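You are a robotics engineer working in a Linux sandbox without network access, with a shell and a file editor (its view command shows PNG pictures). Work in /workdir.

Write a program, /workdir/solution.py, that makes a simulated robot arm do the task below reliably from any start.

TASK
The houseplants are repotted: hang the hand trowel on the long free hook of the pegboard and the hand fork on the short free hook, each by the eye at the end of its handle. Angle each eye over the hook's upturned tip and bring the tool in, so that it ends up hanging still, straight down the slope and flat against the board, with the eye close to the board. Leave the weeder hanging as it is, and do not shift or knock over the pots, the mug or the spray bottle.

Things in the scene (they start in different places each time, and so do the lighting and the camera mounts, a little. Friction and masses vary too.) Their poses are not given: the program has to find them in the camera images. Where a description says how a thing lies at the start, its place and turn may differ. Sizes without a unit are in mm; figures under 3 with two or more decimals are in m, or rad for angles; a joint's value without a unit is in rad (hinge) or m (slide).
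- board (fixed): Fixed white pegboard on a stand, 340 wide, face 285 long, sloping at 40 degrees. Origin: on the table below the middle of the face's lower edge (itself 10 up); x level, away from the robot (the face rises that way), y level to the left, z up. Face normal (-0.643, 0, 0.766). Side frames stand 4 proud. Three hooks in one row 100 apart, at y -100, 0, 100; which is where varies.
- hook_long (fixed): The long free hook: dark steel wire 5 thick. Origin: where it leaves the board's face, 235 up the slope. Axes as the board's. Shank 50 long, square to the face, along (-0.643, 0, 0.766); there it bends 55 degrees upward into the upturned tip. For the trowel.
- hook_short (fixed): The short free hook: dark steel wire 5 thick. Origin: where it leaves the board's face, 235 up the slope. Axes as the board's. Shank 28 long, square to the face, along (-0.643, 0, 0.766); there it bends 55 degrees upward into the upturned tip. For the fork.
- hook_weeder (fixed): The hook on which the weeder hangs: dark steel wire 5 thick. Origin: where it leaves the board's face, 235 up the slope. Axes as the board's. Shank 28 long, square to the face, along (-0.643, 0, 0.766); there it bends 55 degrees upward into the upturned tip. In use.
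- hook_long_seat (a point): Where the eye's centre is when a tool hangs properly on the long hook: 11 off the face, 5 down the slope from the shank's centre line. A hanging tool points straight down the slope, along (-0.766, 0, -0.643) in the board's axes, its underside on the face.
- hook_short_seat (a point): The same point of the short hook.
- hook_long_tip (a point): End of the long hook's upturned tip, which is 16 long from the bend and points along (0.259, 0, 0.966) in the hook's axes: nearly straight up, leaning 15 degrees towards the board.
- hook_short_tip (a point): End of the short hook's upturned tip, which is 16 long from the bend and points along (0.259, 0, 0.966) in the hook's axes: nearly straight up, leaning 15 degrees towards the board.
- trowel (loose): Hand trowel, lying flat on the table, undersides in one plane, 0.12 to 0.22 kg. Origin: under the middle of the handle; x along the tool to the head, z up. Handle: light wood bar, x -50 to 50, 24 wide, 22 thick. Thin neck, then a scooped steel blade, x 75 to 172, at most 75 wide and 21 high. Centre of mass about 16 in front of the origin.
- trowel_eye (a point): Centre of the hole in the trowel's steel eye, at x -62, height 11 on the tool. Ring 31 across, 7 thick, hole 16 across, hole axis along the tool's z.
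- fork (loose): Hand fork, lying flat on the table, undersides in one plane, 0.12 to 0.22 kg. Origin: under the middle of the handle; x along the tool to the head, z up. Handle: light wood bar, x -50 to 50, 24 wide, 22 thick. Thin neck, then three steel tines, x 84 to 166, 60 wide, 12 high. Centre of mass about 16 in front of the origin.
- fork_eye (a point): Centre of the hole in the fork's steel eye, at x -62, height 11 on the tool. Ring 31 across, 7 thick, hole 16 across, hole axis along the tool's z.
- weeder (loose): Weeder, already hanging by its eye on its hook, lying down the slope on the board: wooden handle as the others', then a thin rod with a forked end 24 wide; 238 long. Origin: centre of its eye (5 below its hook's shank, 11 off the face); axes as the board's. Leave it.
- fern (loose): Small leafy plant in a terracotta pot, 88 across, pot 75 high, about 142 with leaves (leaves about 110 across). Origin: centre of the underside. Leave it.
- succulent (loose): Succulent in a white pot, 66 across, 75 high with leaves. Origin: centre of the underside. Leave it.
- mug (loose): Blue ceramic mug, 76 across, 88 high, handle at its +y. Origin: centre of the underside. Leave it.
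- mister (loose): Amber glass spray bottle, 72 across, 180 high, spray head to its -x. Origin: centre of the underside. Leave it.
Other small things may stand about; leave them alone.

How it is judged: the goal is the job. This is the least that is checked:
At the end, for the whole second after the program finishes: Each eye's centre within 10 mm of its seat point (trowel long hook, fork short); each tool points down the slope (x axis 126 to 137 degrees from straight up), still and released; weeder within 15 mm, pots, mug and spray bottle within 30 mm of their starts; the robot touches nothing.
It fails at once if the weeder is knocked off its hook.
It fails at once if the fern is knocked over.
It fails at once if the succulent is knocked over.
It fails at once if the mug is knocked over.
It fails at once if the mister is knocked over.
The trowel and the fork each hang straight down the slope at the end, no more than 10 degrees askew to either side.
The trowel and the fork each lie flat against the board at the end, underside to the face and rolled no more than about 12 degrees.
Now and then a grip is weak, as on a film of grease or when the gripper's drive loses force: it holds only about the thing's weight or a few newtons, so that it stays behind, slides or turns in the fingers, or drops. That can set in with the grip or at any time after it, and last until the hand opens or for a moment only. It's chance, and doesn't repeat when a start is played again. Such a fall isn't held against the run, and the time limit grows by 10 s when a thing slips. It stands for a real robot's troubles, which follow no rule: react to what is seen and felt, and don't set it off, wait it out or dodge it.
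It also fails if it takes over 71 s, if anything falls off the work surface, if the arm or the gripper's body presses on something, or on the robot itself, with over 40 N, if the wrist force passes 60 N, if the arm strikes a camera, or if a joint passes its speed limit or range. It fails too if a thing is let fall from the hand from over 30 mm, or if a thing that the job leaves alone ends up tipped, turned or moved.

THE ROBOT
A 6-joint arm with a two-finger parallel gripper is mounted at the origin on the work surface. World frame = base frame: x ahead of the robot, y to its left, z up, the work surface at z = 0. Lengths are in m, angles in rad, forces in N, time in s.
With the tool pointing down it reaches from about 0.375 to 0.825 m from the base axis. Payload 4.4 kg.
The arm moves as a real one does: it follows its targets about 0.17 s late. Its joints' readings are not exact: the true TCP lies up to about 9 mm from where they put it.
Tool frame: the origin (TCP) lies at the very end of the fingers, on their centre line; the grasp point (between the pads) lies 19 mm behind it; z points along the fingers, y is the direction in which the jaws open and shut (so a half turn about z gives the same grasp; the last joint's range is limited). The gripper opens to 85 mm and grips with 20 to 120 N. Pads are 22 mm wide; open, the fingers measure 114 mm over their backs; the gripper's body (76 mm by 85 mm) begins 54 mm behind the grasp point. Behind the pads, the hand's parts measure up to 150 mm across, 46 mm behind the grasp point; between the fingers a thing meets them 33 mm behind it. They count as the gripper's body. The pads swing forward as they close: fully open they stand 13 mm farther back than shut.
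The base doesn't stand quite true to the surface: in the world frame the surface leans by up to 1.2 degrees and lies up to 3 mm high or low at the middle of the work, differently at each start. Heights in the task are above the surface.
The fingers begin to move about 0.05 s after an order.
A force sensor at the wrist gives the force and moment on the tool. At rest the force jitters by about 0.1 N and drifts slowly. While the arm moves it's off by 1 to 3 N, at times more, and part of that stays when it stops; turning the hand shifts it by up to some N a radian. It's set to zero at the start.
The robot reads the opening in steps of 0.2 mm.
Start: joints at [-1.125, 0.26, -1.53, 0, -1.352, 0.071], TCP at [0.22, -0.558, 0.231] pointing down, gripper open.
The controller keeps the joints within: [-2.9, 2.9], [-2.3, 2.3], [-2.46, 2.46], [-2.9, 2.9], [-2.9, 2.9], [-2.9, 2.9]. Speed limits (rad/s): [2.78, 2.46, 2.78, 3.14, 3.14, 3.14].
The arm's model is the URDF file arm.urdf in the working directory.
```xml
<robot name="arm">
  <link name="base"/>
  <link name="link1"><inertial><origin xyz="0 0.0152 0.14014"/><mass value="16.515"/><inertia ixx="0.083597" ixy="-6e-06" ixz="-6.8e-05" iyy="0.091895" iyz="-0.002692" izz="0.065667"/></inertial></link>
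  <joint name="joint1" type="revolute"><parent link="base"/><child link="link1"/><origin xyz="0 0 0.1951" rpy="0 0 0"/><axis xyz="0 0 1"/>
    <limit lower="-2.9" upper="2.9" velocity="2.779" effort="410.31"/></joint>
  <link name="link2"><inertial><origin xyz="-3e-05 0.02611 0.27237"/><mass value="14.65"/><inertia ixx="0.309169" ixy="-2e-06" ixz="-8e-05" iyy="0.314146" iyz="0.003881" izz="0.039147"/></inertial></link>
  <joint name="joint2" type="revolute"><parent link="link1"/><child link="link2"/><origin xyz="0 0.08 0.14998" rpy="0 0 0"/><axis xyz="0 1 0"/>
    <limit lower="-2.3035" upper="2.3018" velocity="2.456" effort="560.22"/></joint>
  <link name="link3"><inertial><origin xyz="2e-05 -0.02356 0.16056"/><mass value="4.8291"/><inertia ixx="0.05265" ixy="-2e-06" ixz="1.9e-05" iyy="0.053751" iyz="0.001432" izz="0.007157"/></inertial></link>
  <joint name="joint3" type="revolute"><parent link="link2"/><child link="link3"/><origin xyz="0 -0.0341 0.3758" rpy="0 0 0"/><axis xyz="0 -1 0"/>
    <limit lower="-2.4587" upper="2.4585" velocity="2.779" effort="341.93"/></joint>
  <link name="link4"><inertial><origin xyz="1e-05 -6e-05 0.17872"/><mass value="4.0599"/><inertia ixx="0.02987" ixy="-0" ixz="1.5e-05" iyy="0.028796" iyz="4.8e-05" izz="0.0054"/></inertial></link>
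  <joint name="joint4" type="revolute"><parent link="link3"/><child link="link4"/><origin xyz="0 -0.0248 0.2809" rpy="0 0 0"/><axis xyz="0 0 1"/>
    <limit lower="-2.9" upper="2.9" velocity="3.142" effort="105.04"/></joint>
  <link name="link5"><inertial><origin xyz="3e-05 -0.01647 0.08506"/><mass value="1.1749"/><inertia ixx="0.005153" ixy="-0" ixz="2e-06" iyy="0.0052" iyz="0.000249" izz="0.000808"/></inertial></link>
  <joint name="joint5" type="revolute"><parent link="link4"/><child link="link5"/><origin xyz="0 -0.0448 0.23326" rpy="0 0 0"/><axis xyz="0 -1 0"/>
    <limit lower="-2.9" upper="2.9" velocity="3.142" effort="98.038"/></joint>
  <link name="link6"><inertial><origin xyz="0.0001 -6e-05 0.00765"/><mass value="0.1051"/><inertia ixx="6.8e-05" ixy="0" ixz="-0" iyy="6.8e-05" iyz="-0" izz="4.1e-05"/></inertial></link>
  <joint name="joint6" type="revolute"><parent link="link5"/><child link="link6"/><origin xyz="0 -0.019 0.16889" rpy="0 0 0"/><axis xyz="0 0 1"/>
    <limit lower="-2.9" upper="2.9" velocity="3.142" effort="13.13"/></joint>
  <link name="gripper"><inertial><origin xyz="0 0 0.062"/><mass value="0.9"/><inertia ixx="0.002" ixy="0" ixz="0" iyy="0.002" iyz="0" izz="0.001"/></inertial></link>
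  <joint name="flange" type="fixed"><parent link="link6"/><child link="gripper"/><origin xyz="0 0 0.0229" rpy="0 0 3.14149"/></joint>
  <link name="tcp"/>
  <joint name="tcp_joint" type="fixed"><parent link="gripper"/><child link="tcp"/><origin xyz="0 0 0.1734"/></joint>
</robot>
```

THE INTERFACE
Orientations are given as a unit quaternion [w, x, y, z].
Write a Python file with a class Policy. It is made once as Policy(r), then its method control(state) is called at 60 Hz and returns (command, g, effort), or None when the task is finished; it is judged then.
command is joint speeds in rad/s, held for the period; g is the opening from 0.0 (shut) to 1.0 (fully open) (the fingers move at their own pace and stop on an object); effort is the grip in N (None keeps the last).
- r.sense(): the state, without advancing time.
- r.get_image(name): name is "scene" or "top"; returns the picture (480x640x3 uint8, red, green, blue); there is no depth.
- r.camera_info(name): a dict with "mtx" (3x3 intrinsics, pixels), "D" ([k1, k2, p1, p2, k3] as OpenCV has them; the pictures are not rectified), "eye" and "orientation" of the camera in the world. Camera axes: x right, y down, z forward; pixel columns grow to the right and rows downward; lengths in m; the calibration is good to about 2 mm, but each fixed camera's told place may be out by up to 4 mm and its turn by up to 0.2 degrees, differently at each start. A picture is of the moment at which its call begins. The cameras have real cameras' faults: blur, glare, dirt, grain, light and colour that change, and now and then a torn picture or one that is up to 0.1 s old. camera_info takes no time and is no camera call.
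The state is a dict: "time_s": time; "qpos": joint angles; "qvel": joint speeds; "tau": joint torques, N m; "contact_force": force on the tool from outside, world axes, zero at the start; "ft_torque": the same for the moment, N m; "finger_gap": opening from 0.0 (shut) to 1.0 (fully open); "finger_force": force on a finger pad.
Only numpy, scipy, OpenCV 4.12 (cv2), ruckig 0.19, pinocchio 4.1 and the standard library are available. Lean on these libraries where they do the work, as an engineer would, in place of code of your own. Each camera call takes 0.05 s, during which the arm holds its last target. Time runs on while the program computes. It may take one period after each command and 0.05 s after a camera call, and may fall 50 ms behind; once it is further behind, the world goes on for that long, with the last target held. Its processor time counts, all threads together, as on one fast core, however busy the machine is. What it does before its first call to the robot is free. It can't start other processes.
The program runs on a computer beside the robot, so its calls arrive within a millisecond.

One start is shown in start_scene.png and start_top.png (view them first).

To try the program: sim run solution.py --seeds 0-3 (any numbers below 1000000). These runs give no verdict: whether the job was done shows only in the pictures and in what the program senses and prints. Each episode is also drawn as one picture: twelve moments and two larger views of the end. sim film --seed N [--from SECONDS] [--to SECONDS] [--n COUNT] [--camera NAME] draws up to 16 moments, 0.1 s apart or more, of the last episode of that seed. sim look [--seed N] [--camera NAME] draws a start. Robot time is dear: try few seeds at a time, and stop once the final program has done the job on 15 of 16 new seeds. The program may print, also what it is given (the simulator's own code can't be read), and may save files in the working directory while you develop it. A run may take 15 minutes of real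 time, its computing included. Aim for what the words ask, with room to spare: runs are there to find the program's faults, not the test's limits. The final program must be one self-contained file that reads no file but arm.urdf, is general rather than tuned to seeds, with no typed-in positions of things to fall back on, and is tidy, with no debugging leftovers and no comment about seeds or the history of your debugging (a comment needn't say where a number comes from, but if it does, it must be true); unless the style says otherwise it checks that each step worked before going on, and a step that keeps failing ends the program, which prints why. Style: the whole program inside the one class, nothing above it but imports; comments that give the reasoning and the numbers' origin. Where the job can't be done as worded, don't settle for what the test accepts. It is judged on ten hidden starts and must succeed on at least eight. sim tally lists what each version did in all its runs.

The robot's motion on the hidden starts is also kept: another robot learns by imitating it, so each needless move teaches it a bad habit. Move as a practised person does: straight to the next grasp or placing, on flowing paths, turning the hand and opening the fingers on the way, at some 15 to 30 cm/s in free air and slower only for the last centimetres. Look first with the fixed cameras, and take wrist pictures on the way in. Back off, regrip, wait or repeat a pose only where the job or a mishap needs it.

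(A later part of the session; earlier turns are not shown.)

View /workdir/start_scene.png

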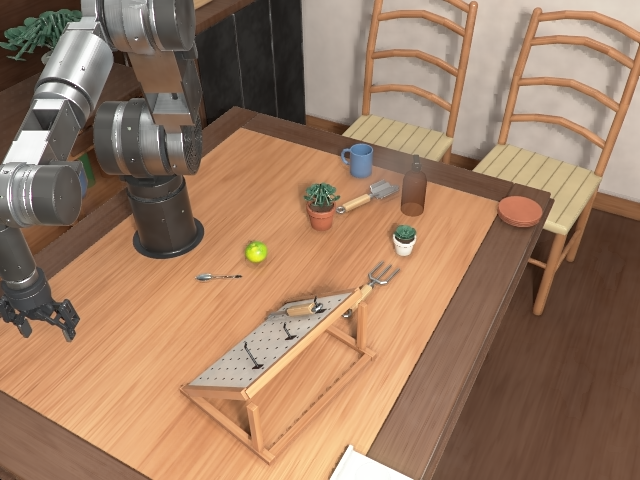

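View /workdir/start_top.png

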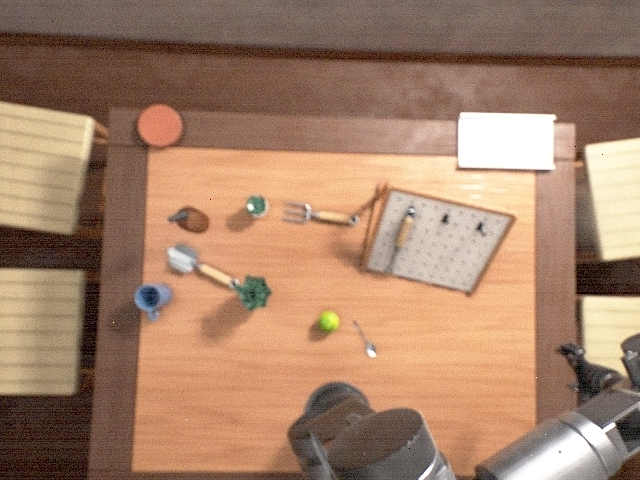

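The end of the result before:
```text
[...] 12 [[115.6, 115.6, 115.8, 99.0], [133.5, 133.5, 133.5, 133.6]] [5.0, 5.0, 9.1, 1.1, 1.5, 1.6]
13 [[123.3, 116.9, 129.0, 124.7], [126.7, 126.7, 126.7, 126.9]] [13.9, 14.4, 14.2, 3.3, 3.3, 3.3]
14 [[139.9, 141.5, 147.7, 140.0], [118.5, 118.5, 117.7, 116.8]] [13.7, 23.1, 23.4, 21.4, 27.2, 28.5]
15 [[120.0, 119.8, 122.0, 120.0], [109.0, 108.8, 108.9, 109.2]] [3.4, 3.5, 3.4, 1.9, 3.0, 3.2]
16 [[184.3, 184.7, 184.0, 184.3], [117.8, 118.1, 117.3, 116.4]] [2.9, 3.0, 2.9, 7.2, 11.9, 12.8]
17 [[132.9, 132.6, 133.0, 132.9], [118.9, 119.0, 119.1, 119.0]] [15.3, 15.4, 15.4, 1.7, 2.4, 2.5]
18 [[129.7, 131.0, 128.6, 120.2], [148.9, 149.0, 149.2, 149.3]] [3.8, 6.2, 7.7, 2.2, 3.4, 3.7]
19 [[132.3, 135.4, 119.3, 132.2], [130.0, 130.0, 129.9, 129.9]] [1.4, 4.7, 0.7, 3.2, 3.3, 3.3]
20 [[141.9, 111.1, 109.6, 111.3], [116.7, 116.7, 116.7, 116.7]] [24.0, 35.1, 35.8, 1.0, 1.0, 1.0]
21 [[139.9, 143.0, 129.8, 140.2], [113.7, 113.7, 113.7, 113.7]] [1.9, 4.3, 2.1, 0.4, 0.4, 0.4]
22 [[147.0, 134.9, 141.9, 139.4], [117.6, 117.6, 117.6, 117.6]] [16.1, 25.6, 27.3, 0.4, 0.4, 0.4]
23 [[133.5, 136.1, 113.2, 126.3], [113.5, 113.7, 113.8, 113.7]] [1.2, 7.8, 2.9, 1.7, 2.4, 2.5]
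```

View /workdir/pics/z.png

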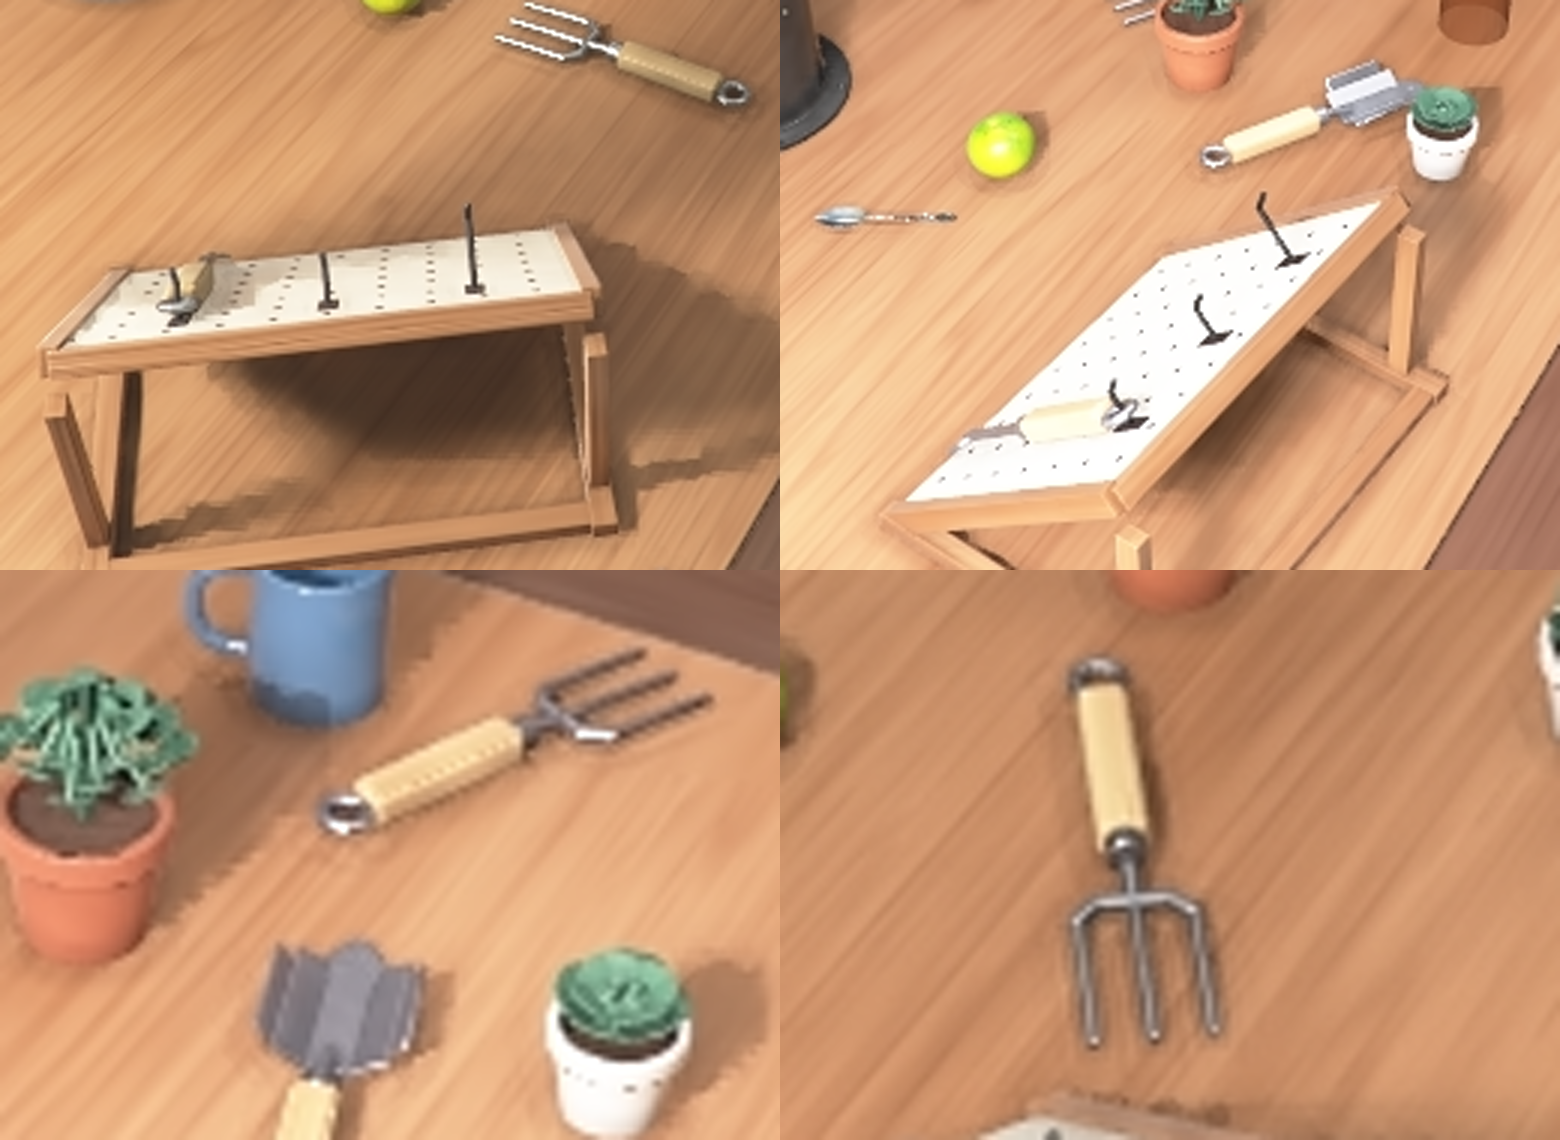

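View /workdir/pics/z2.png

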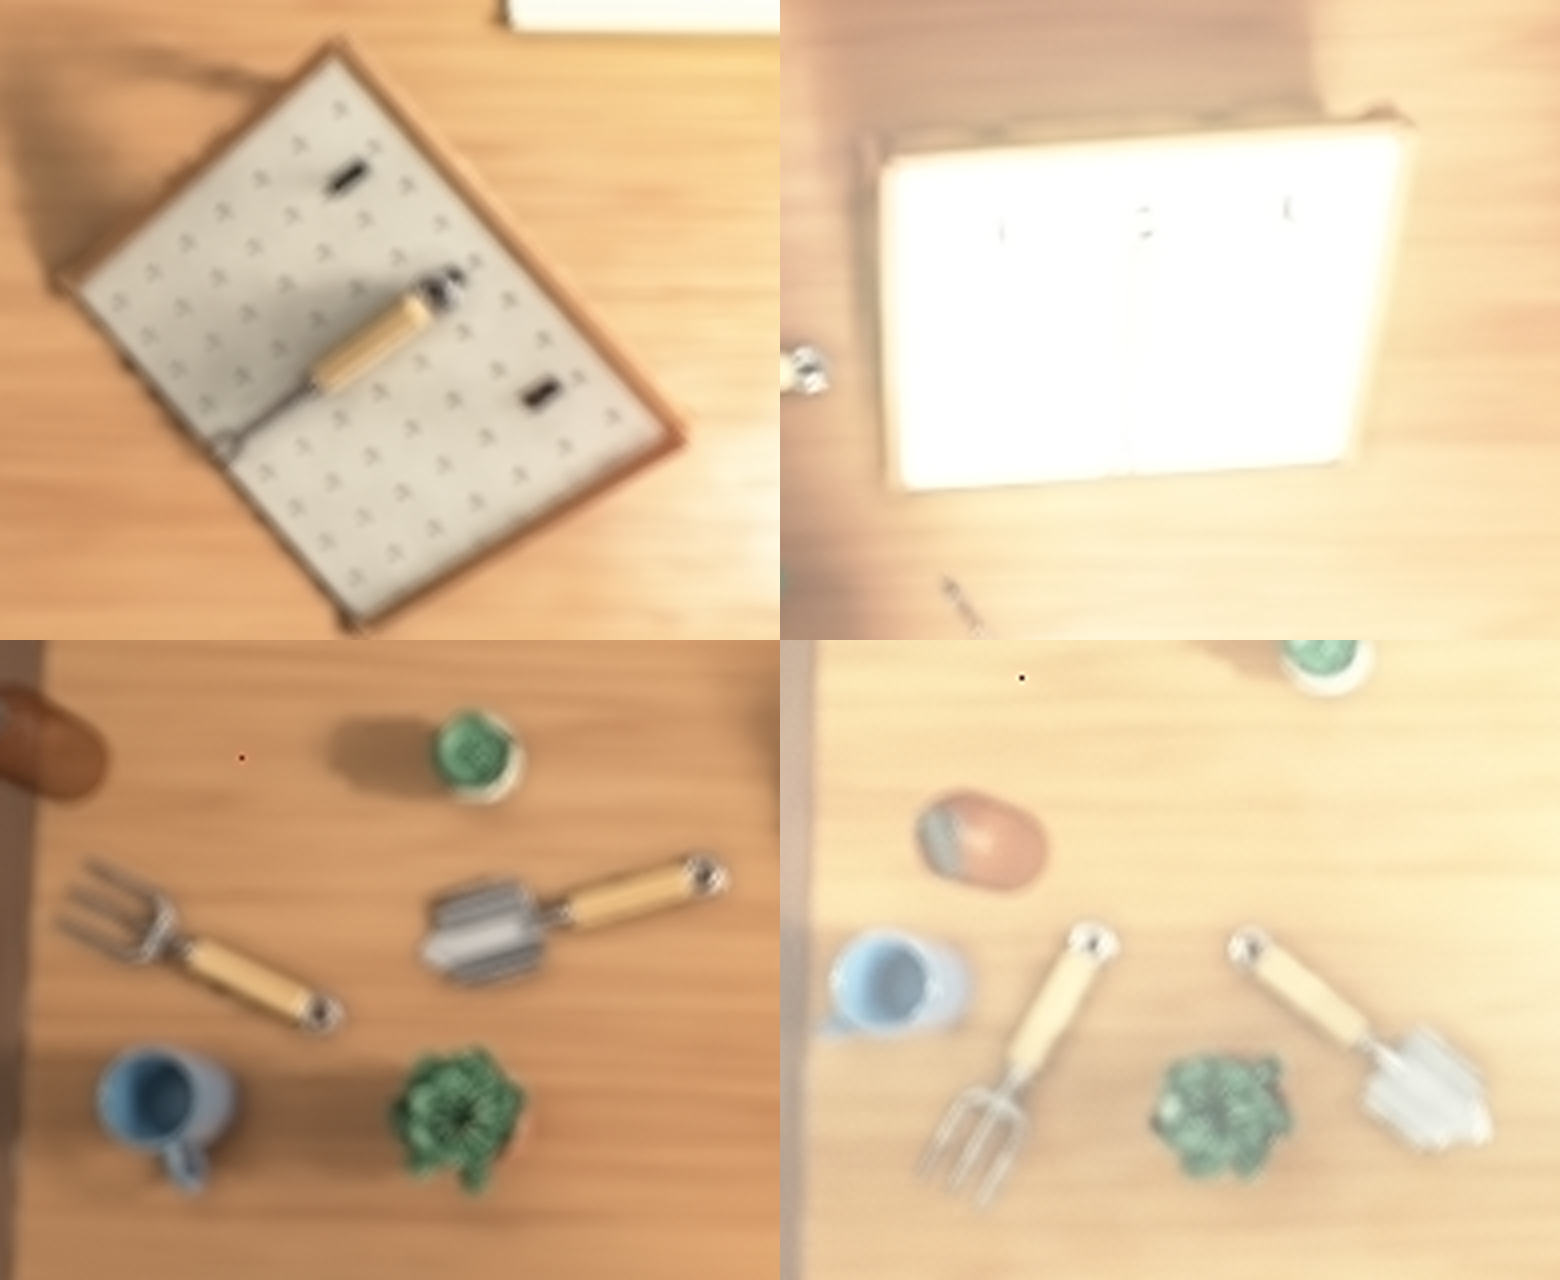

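```bash
cd /workdir; cat > dev/common.py <<'E'
import pickle,cv2,numpy as np
from scipy.spatial.transform import Rotation as Ro
def load(i): return pickle.load(open(f'/workdir/data/cap{i}.pkl','rb'))
def cam(info):
    q=info['orientation']; return dict(R=Ro.from_quat(q,scalar_first=True).as_matrix(),t=info['eye'],K=info['mtx'],D=info['D'])
def proj(c,P):
    p=(P-c['t'])@c['R']; xy=p[...,:2]/p[...,2:]
    xy=xy*(1+c['D'][0]*(xy**2).sum(-1,keepdims=True))
    return xy*[c['K'][0,0],c['K'][1,1]]+c['K'][:2,2]
def sample(im,uv):
    uv=uv.astype(np.float32); return cv2.remap(im,uv[...,0],uv[...,1],cv2.INTER_LINEAR,borderMode=cv2.BORDER_REPLICATE)
E
cat > dev/f.py <<'E'
import sys; sys.path.insert(0,'dev')
from common import *
X,Y=np.meshgrid(np.arange(.85,.25,-.003),np.arange(.7,-.1,-.003),indexing='ij')
P=np.dstack([X,Y,X*0+.015])
rows=[]
for i in (0,9,11,13,14,16,22):
    d=load(i); row=[]
    for n in ('top','scene'):
        im=np.mean(d[n][:3],0).astype(np.float32)
        r=sample(im,proj(cam(d[n+'_info']),P))
        r=cv2.GaussianBlur(r,(0,0),.8)
        L=np.log(r+8)
        a=L[...,2]-L[...,0]; b=L[...,1]-L[...,0]
        def hp(a):
            s=cv2.resize(a,None,fx=.25,fy=.25,interpolation=cv2.INTER_AREA)
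            from scipy.ndimage import median_filter
            return cv2.resize(median_filter(s,13),a.shape[::-1])
        ma,mb=hp(a),hp(b)
        st=(a-ma)/(-np.median(a)); ye=(b-mb-(a-ma)*np.median(b)/np.median(a))/(-np.median(a))
        row+=[r[...,::-1],np.dstack([128+st*150]*3),np.dstack([128+ye*600]*3)]
        print(i,n,np.median(a),np.median(b))
    rows.append(np.hstack(row))
cv2.imwrite('pics/z.png',np.clip(np.vstack(rows),0,255).astype(np.uint8))
E
python3 dev/f.py
```

View /workdir/pics/z.png

```text
0 top -0.39992094 -0.18242669
0 scene -0.54521084 -0.30028987
9 top -0.5296228 -0.22929049
9 scene -0.664994 -0.34602165
11 top -0.31314826 -0.1073091
11 scene -0.6969006 -0.3556478
13 top -0.54184294 -0.27261138
13 scene -0.5594189 -0.30361366
14 top -0.5078037 -0.22867441
14 scene -0.6110134 -0.29780102
16 top -0.4676764 -0.2316351
16 scene -0.60713696 -0.29480195
22 top -0.55253553 -0.27994657
22 scene -0.6082525 -0.3378017
```

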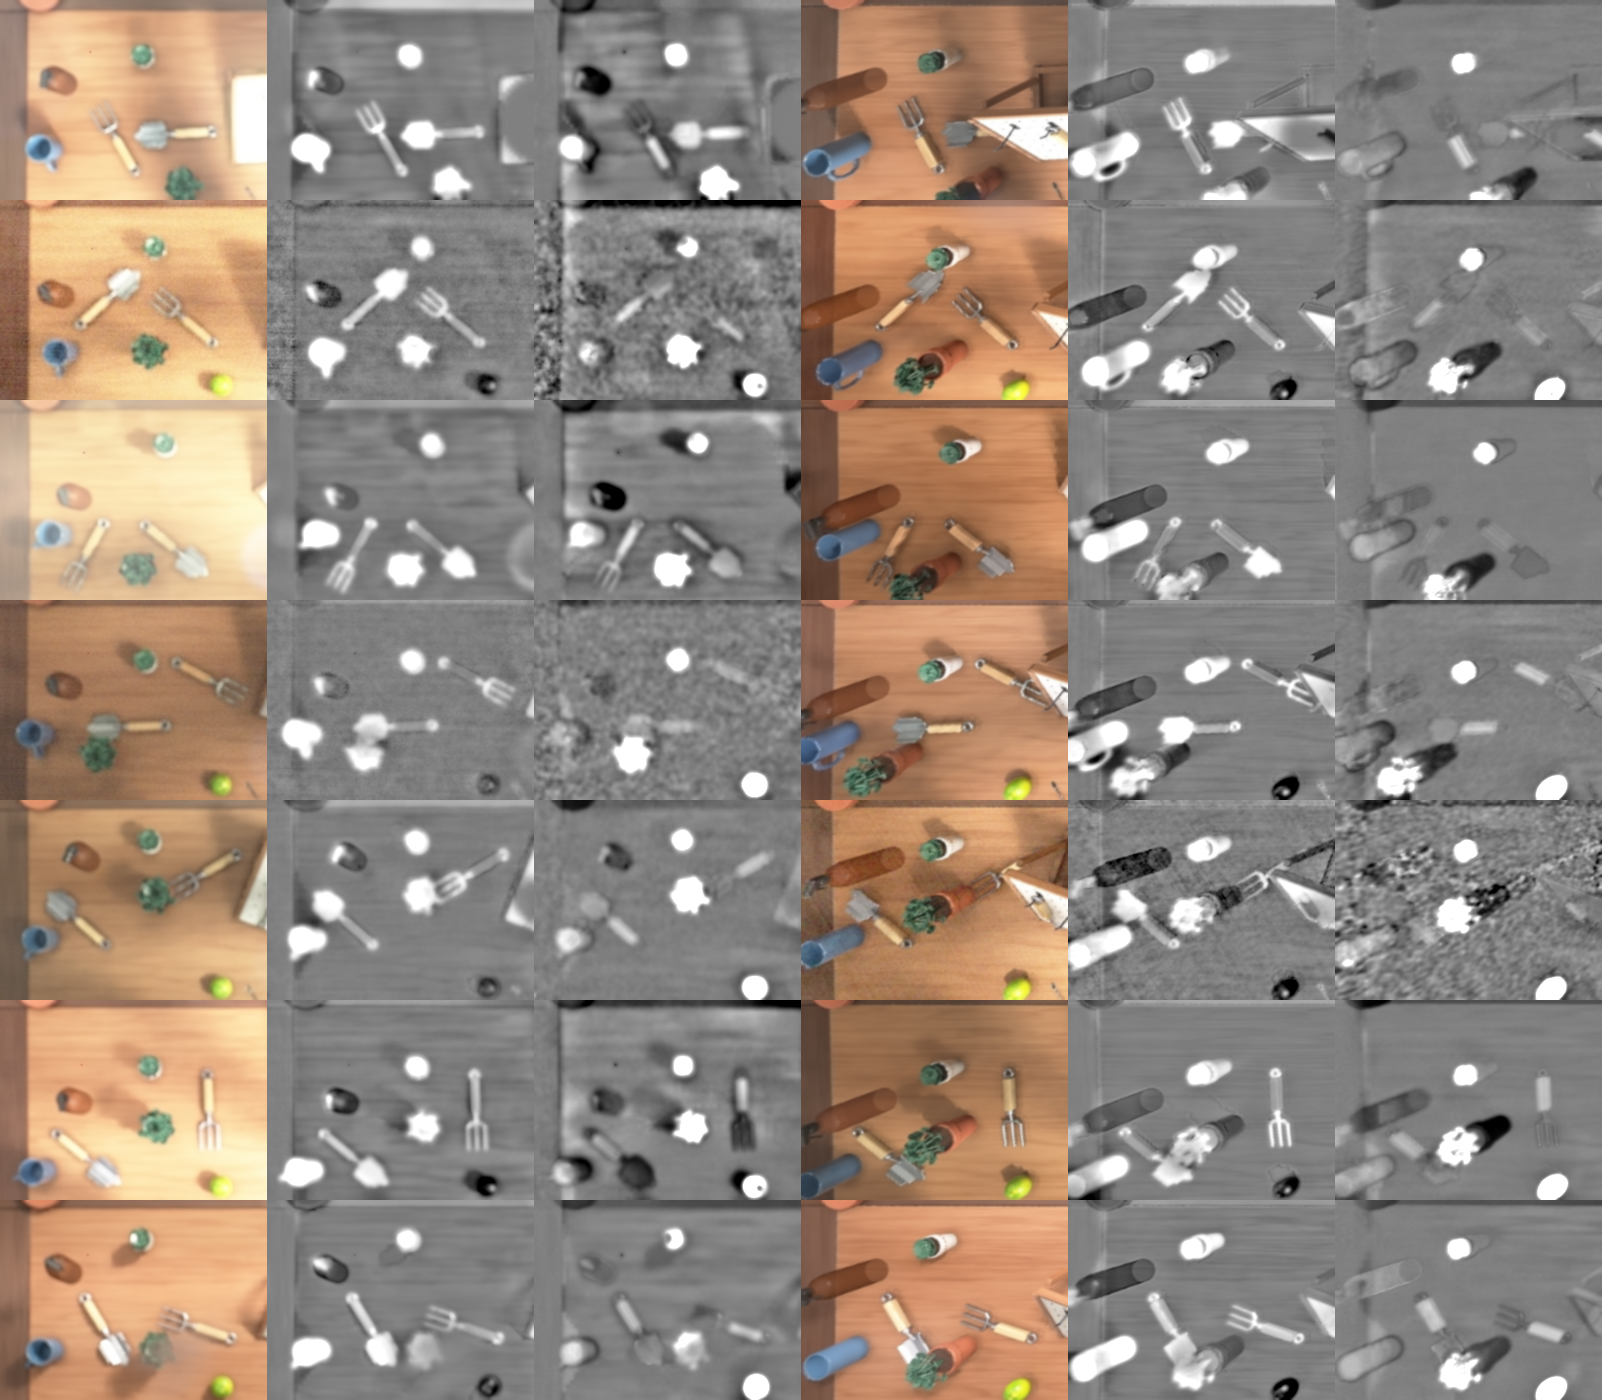

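```bash
cd /workdir; cat > dev/b.py <<'E'
import sys,time; sys.path.insert(0,'dev')
from common import *
from scipy.optimize import minimize
s40,c40=np.sin(np.radians(40)),np.cos(np.radians(40))
def face(u,v,n=0): 
    u,v,n=np.broadcast_arrays(u,v,n); return np.stack([u*c40-n*s40,v,.01+u*s40+n*c40],-1)
def rim(m):
    t=np.linspace(.1,.9,12);W=.17+m
    return np.vstack([face(t*.285,W),face(t*.285,-W),face(-m,(t-.5)*.34),face(.285+m,(t-.5)*.34)])
def grey(im): L=np.log(im+8); return L[...,2]-L[...,0]
def place(p,P):
    p=np.atleast_2d(p);c,s=np.cos(p[:,2:3]),np.sin(p[:,2:3])
    z=p[:,3:4] if p.shape[1]>3 else 0*c
    return np.stack([p[:,0:1]+c*P[:,0]-s*P[:,1],p[:,1:2]+s*P[:,0]+c*P[:,1],z+P[:,2]],-1)
out={};rows=[];acc={'top':[], 'scene':[]}
for i in range(24):
    d=load(i);C={n:cam(d[n+'_info']) for n in('top','scene')}
    I={n:np.mean(d[n],0).astype(np.float32) for n in C};G={n:grey(cv2.GaussianBlur(I[n],(0,0),.7)) for n in C}
    g=np.array([(r*np.cos(a),r*np.sin(a),a+e) for r in np.arange(.3,.7,.02) for a in np.arange(-1.2,1.2,.04) for e in np.arange(-.6,.61,.1)])
    def sc(p,m,cams,G): return sum((sample(G[n],proj(C[n],place(p,rim(-m))))-sample(G[n],proj(C[n],place(p,rim(m))))).mean(1) for n in cams)
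    t=time.time();p=g[sc(g,.02,C,G).argmax()];t=time.time()-t
    res={}
    for m in(.012,.006):
        p=minimize(lambda x:-sc(x,m,C,G)[0],p,method='Nelder-Mead',options=dict(initial_simplex=p+np.vstack([np.zeros(3),np.diag([.01,.01,.04])]),xatol=1e-4)).x
    row=[]
    for n in C:
        q=np.r_[p,0]
        q=minimize(lambda x:-sc(x,.005,[n],G)[0]+(x[3]/.1)**2*10,q,method='Nelder-Mead',options=dict(initial_simplex=q+np.vstack([np.zeros(4),np.diag([.004,.004,.02,.003])]),xatol=1e-4)).x
        U,V=np.meshgrid(np.arange(.31,-.0251,-.001),np.arange(.2,-.2001,-.001),indexing='ij')
        r=sample(I[n],proj(C[n],place(q,face(U,V).reshape(-1,3))).reshape(*U.shape,2));acc[n].append(r);res[n]=q
    print(i,round(t,2),p.round(3),round(np.degrees(p[2]-np.arctan2(p[1],p[0]))),np.hypot(*p[:2]).round(3),(res['top']-res['scene']).round(3))
    out[i]=p
pickle.dump(out,open('data/boards.pkl','wb'))
a=np.hstack([np.median(acc['top'],0),np.median([acc['scene'][k] for k in(0,8,12,18,23,3,17)],0)])
b=np.hstack([acc['scene'][18],acc['scene'][8]])
cv2.imwrite('pics/z.png',cv2.resize(np.vstack([a,b])[...,::-1],None,fx=2,fy=2,interpolation=cv2.INTER_CUBIC))
E
python3 dev/b.py
```

View /workdir/pics/z.png

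```text
0 0.29 [ 0.384 -0.186  0.066] 30 0.427 [ 0.002  0.017 -0.043 -0.001]
1 0.24 [ 0.405 -0.32  -0.41 ] 15 0.517 [-0.001  0.002 -0.007 -0.001]
2 0.27 [ 0.441 -0.283 -0.545] 2 0.524 [ 0.006  0.    -0.002 -0.   ]
3 0.21 [ 0.428 -0.208 -0.383] 4 0.476 [-0.004  0.002 -0.011  0.001]
4 0.23 [ 0.45  -0.13  -0.868] -34 0.469 [0.008 0.001 0.002 0.   ]
5 0.2 [ 0.439 -0.127 -0.831] -32 0.457 [ 0.002 -0.001 -0.006  0.001]
6 0.22 [ 0.404 -0.152 -0.56 ] -11 0.432 [-0.003 -0.004  0.002  0.002]
7 0.19 [ 0.47  -0.23  -0.405] 3 0.524 [-0.006  0.012 -0.009  0.   ]
8 0.18 [ 0.48  -0.17  -0.108] 13 0.509 [-0.007 -0.001  0.008  0.001]
9 0.2 [ 0.361 -0.271 -0.233] 24 0.452 [ 0.006 -0.009  0.006  0.001]
10 0.23 [ 0.455 -0.235 -0.6  ] -7 0.512 [-0.009 -0.002  0.013  0.   ]
11 0.19 [ 0.438 -0.18  -0.915] -30 0.473 [ 0.001  0.004 -0.008  0.001]
12 0.19 [ 0.438 -0.107 -0.152] 5 0.451 [-0.007 -0.     0.01   0.001]
13 0.19 [ 0.456 -0.238 -0.321] 9 0.514 [0.001 0.002 0.005 0.001]
14 0.18 [ 0.433 -0.171 -0.352] 1 0.466 [ 0.    -0.005 -0.01   0.001]
15 0.19 [ 0.45  -0.258 -0.5  ] 1 0.519 [-0.009  0.009 -0.001 -0.   ]
16 0.2 [ 0.435 -0.236 -0.906] -23 0.495 [-0.004  0.005 -0.008  0.   ]
17 0.19 [ 0.425 -0.236 -0.343] 9 0.486 [-0.006 -0.012  0.009  0.001]
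18 0.19 [ 0.478 -0.117  0.175] 24 0.492 [-0.007  0.009 -0.018  0.001]
19 0.18 [ 0.427 -0.187 -1.079] -38 0.466 [-0.001 -0.001  0.007 -0.001]
20 0.2 [ 0.391 -0.156 -0.5  ] -7 0.421 [-0.001 -0.006 -0.003  0.001]
21 0.19 [ 0.442 -0.219 -0.676] -12 0.494 [ 0.006 -0.003  0.011  0.001]
22 0.19 [ 0.384 -0.239 -0.362] 11 0.453 [ 0.    -0.007  0.011  0.001]
23 0.19 [ 0.393 -0.223 -0.206] 18 0.452 [ 0.003 -0.009  0.003  0.001]
[ WARN:0@9.974] global loadsave.cpp:1063 imwrite_ Unsupported depth image for selected encoder is fallbacked to CV_8U.
```

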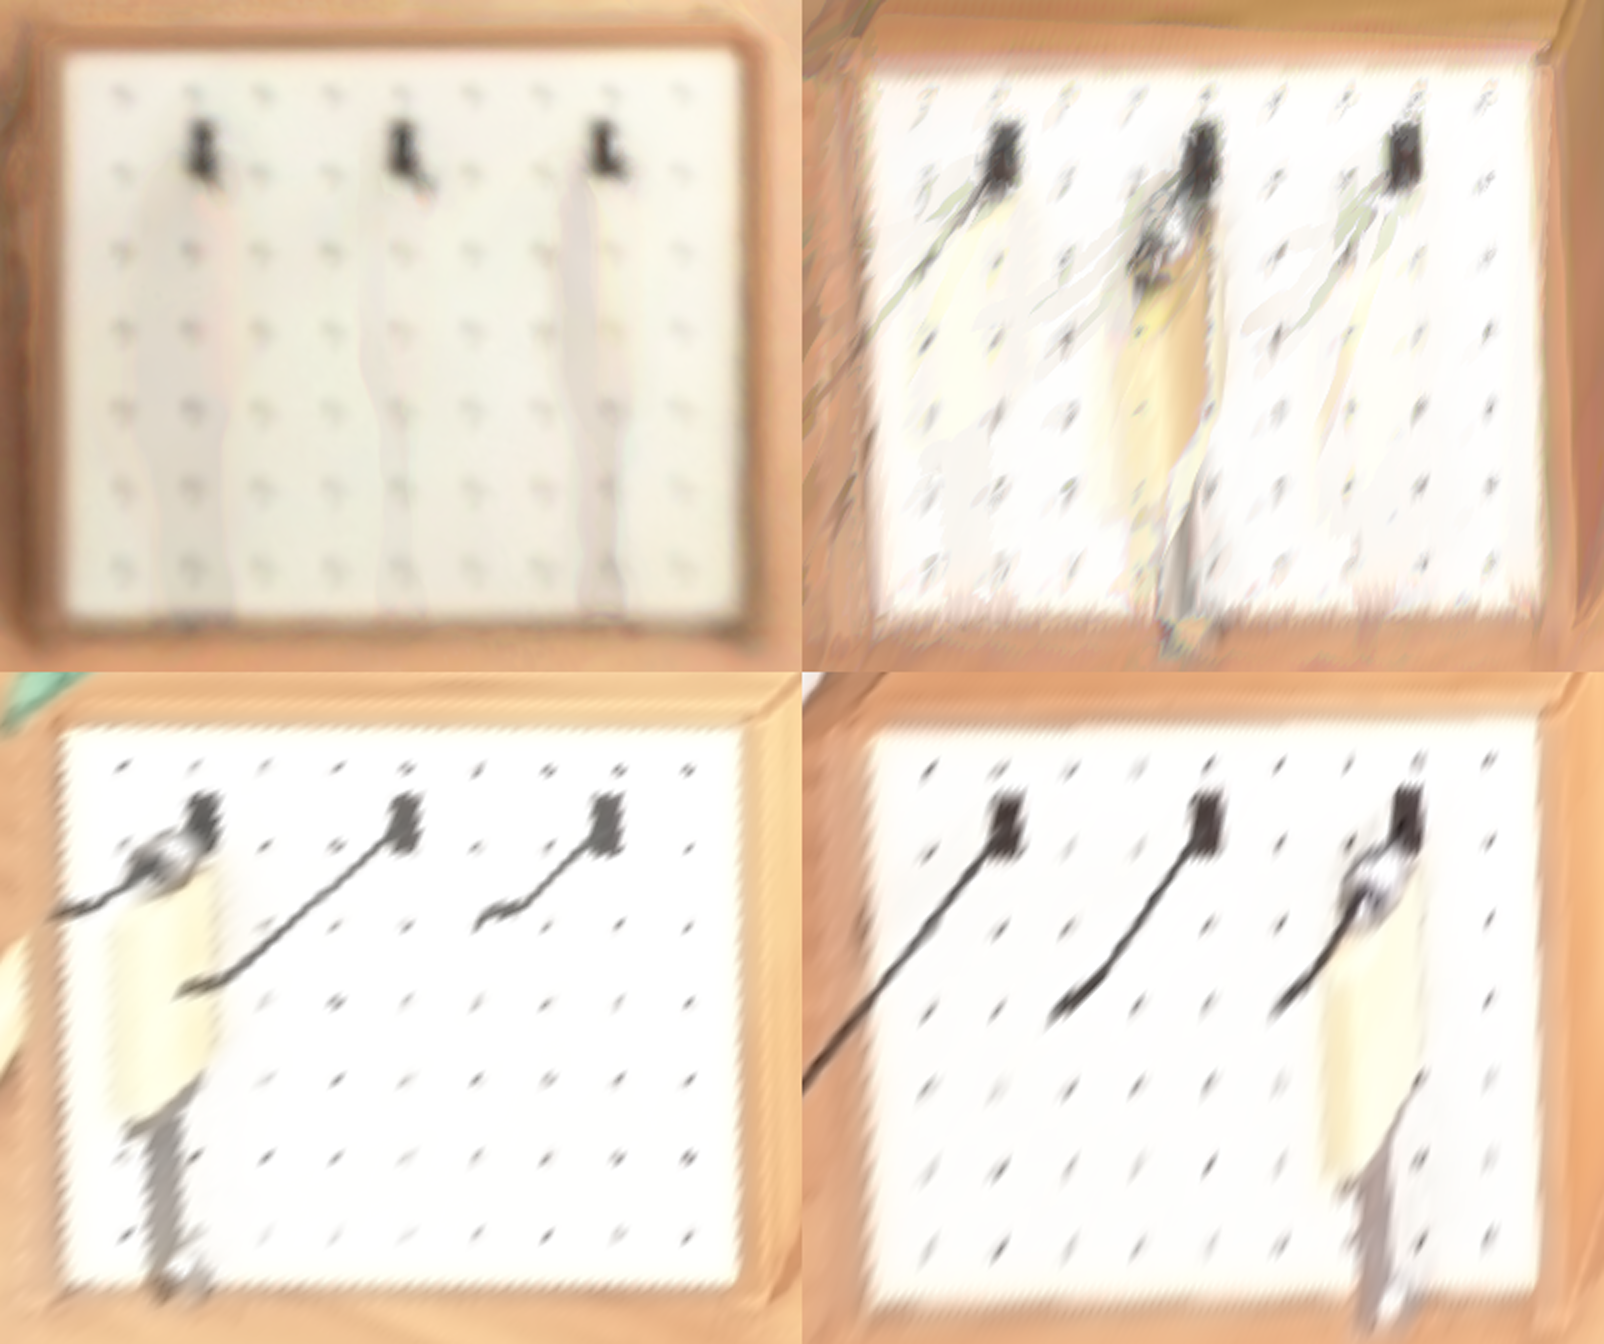

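```bash
cd /workdir; cat > dev/t.py <<'E'
import sys,time; sys.path.insert(0,'dev')
from common import *
from scipy.optimize import minimize
from scipy.ndimage import median_filter
def grey(im):
    L=np.log(im+8); a=L[...,2]-L[...,0]
    s=cv2.resize(a,None,fx=.25,fy=.25,interpolation=cv2.INTER_AREA)
    m=cv2.resize(median_filter(s,13),a.shape[::-1]); return np.clip((a-m)/np.maximum(-m,.2),-.3,1)
def tmpl(k):
    t=np.zeros((120,280),np.float32);o=np.array([90,60])
    P=lambda *a:tuple(o+a)
    cv2.rectangle(t,P(-50,-12),P(50,12),.3,-1);cv2.circle(t,P(-62,0),15,1,-1);cv2.line(t,P(50,0),P(85,0),1,9)
    if k: 
        for y in(-27,0,27): cv2.line(t,P(90,y),P(164,y),1,6)
        cv2.line(t,P(86,-27),P(86,27),1,7)
    else: cv2.fillPoly(t,[o+np.array([(75,20),(90,37),(145,35),(172,0),(145,-35),(90,-37),(75,-20)])],1)
    return cv2.GaussianBlur(t,(0,0),3)
X,Y=np.meshgrid(np.arange(.15,.95,.005),np.arange(-.3,.85,.005),indexing='ij');P=np.dstack([X,Y,X*0+.011])
U,V=np.meshgrid(np.arange(-.09,.1899,.001),np.arange(-.06,.0599,.001))
acc={(k,n):[] for k in(0,1) for n in('top','scene')};out={}
for i in range(24):
    d=load(i);C={n:cam(d[n+'_info']) for n in('top','scene')}
    I={n:np.mean(d[n],0).astype(np.float32) for n in C};G={n:grey(I[n]) for n in C}
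    R=sample(G['top'],proj(C['top'],P))
    for k in(0,1):
        T=tmpl(k);best=(-1,)
        for a in np.radians(np.arange(0,360,6)):
            gx,gy=np.meshgrid(np.arange(-30,31)*5.,np.arange(-30,31)*5.,indexing='ij')
            u=np.cos(a)*gx+np.sin(a)*gy+140;v=-np.sin(a)*gx+np.cos(a)*gy+60
            t=cv2.remap(T,u.astype('f'),v.astype('f'),1);m=((u>0)&(u<280)&(abs(v-60)<55)).astype('f')
            s=cv2.matchTemplate(R,t,cv2.TM_CCOEFF_NORMED,mask=m);s[~np.isfinite(s)]=0
            j=np.unravel_index(s.argmax(),s.shape)
            if s[j]>best[0]:best=(s[j],X[j[0]+30,0]-.05*np.cos(a),Y[0,j[1]+30]-.05*np.sin(a),a)
        def rect(p,n,im):
            c,s=np.cos(p[2]),np.sin(p[2]);return sample(im,proj(C[n],np.dstack([p[0]+c*U-s*V,p[1]+s*U+c*V,U*0+.011])))
        sc=[]
        for n in C:
            p=np.array(best[1:]);r=minimize(lambda p:-np.corrcoef(rect(p,n,G[n]).ravel(),T.ravel())[0,1],p,method='Nelder-Mead',options=dict(initial_simplex=p+np.vstack([np.zeros(3),np.diag([.005,.005,.04])]),xatol=2e-4,fatol=1e-3))
            sc.append(round(-r.fun,2))
            if -r.fun>.7: acc[k,n].append(np.hstack([rect(r.x,n,I[n]),np.dstack([rect(r.x,n,G[n])*200+40]*3)]))
        print(i,k,np.round(best,3),sc);out[i,k]=best[1:]
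pickle.dump(out,open('data/tools.pkl','wb'))
a=np.vstack([np.mean(v,0) for v in acc.values()])
cv2.imwrite('pics/z.png',cv2.resize(np.clip(a,0,255).astype(np.uint8)[...,::-1],None,fx=3,fy=3,interpolation=cv2.INTER_CUBIC))
E
python3 dev/t.py
```

View /workdir/pics/z.png

```text
0 0 [0.935 0.455 0.125 1.676] [np.float64(0.96), np.float64(0.62)]
0 1 [0.811 0.392 0.33  0.524] [np.float64(0.79), np.float64(0.82)]
1 0 [0.897 0.648 0.173 2.304] [np.float64(0.89), np.float64(0.81)]
1 1 [0.634 0.563 0.39  2.618] [np.float64(0.64), np.float64(0.64)]
2 0 [0.94  0.45  0.38  1.676] [np.float64(0.94), np.float64(0.85)]
2 1 [0.82  0.497 0.06  5.76 ] [np.float64(0.83), np.float64(0.88)]
3 0 [0.889 0.335 0.328 5.236] [np.float64(0.88), np.float64(0.81)]
3 1 [0.745 0.558 0.    2.618] [np.float64(0.77), np.float64(0.31)]
4 0 [0.949 0.59  0.142 1.885] [np.float64(0.96), np.float64(0.95)]
4 1 [0.765 0.52  0.439 1.152] [np.float64(0.79), np.float64(0.76)]
5 0 [0.935 0.481 0.005 0.942] [np.float64(0.95), np.float64(0.92)]
5 1 [0.794 0.505 0.376 0.628] [np.float64(0.85), np.float64(0.85)]
6 0 [0.904 0.56  0.135 1.466] [np.float64(0.92), np.float64(0.93)]
6 1 [0.638 0.56  0.135 1.466] [np.float64(0.67), np.float64(0.67)]
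7 0 [0.903 0.503 0.435 2.827] [np.float64(0.91), np.float64(0.9)]
7 1 [0.832 0.615 0.065 1.676] [np.float64(0.86), np.float64(0.77)]
8 0 [0.951 0.49  0.187 1.047] [np.float64(0.96), np.float64(0.75)]
8 1 [0.806 0.344 0.425 4.084] [np.float64(0.8), np.float64(0.39)]
9 0 [0.948 0.522 0.417 5.445] [np.float64(0.95), np.float64(0.79)]
9 1 [0.815 0.462 0.113 0.838] [np.float64(0.86), np.float64(0.87)]
10 0 [0.926 0.476 0.455 3.56 ] [np.float64(0.94), np.float64(0.69)]
10 1 [0.853 0.471 0.1   5.341] [np.float64(0.86), np.float64(0.88)]
11 0 [0.937 0.438 0.217 3.979] [np.float64(0.96), np.float64(0.9)]
11 1 [0.838 0.428 0.42  2.618] [np.float64(0.85), np.float64(0.57)]
12 0 [0.823 0.53  0.333 5.027] [np.float64(0.82), np.float64(0.64)]
12 1 [0.829 0.392 0.42  0.314] [np.float64(0.86), np.float64(0.58)]
13 0 [0.841 0.47  0.27  1.571] [np.float64(0.81), np.float64(0.94)]
13 1 [0.776 0.635 0.113 4.189] [np.float64(0.83), np.float64(0.47)]
14 0 [0.954 0.457 0.433 0.838] [np.float64(0.96), np.float64(0.8)]
14 1 [0.614 0.457 0.433 0.838] [np.float64(0.63), np.float64(0.53)]
15 0 [0.947 0.455 0.43  3.037] [np.float64(0.96), np.float64(0.91)]
15 1 [0.801 0.543 0.02  2.618] [np.float64(0.86), np.float64(0.91)]
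16 0 [0.909 0.408 0.482 3.979] [np.float64(0.93), np.float64(0.76)]
16 1 [0.754 0.565 0.075 3.142] [np.float64(0.82), np.float64(0.9)]
17 0 [0.877 0.607 0.233 3.875] [np.float64(0.88), np.float64(0.7)]
17 1 [0.834 0.48  0.395 3.246] [np.float64(0.86), np.float64(0.45)]
18 0 [0.915 0.479 0.185 3.351] [np.float64(0.9), np.float64(0.71)]
18 1 [0.789 0.414 0.4   4.084] [np.float64(0.77), np.float64(0.22)]
19 0 [0.927 0.518 0.115 3.456] [np.float64(0.94), np.float64(0.9)]
19 1 [0.731 0.428 0.3   3.665] [np.float64(0.71), np.float64(0.35)]
20 0 [0.924 0.393 0.243 2.304] [np.float64(0.92), np.float64(0.76)]
20 1 [0.807 0.648 0.018 2.304] [np.float64(0.84), np.float64(0.79)]
21 0 [0.939 0.645 0.025 3.246] [np.float64(0.94), np.float64(0.93)]
21 1 [0.703 0.365 0.267 2.094] [np.float64(0.71), np.float64(0.28)]
22 0 [0.919 0.503 0.415 3.665] [np.float64(0.92), np.float64(0.7)]
22 1 [0.808 0.455 0.067 1.257] [np.float64(0.83), np.float64(0.82)]
23 0 [0.868 0.625 0.132 2.094] [np.float64(0.87), np.float64(0.85)]
23 1 [0.823 0.484 0.095 2.199] [np.float64(0.81), np.float64(0.66)]
```

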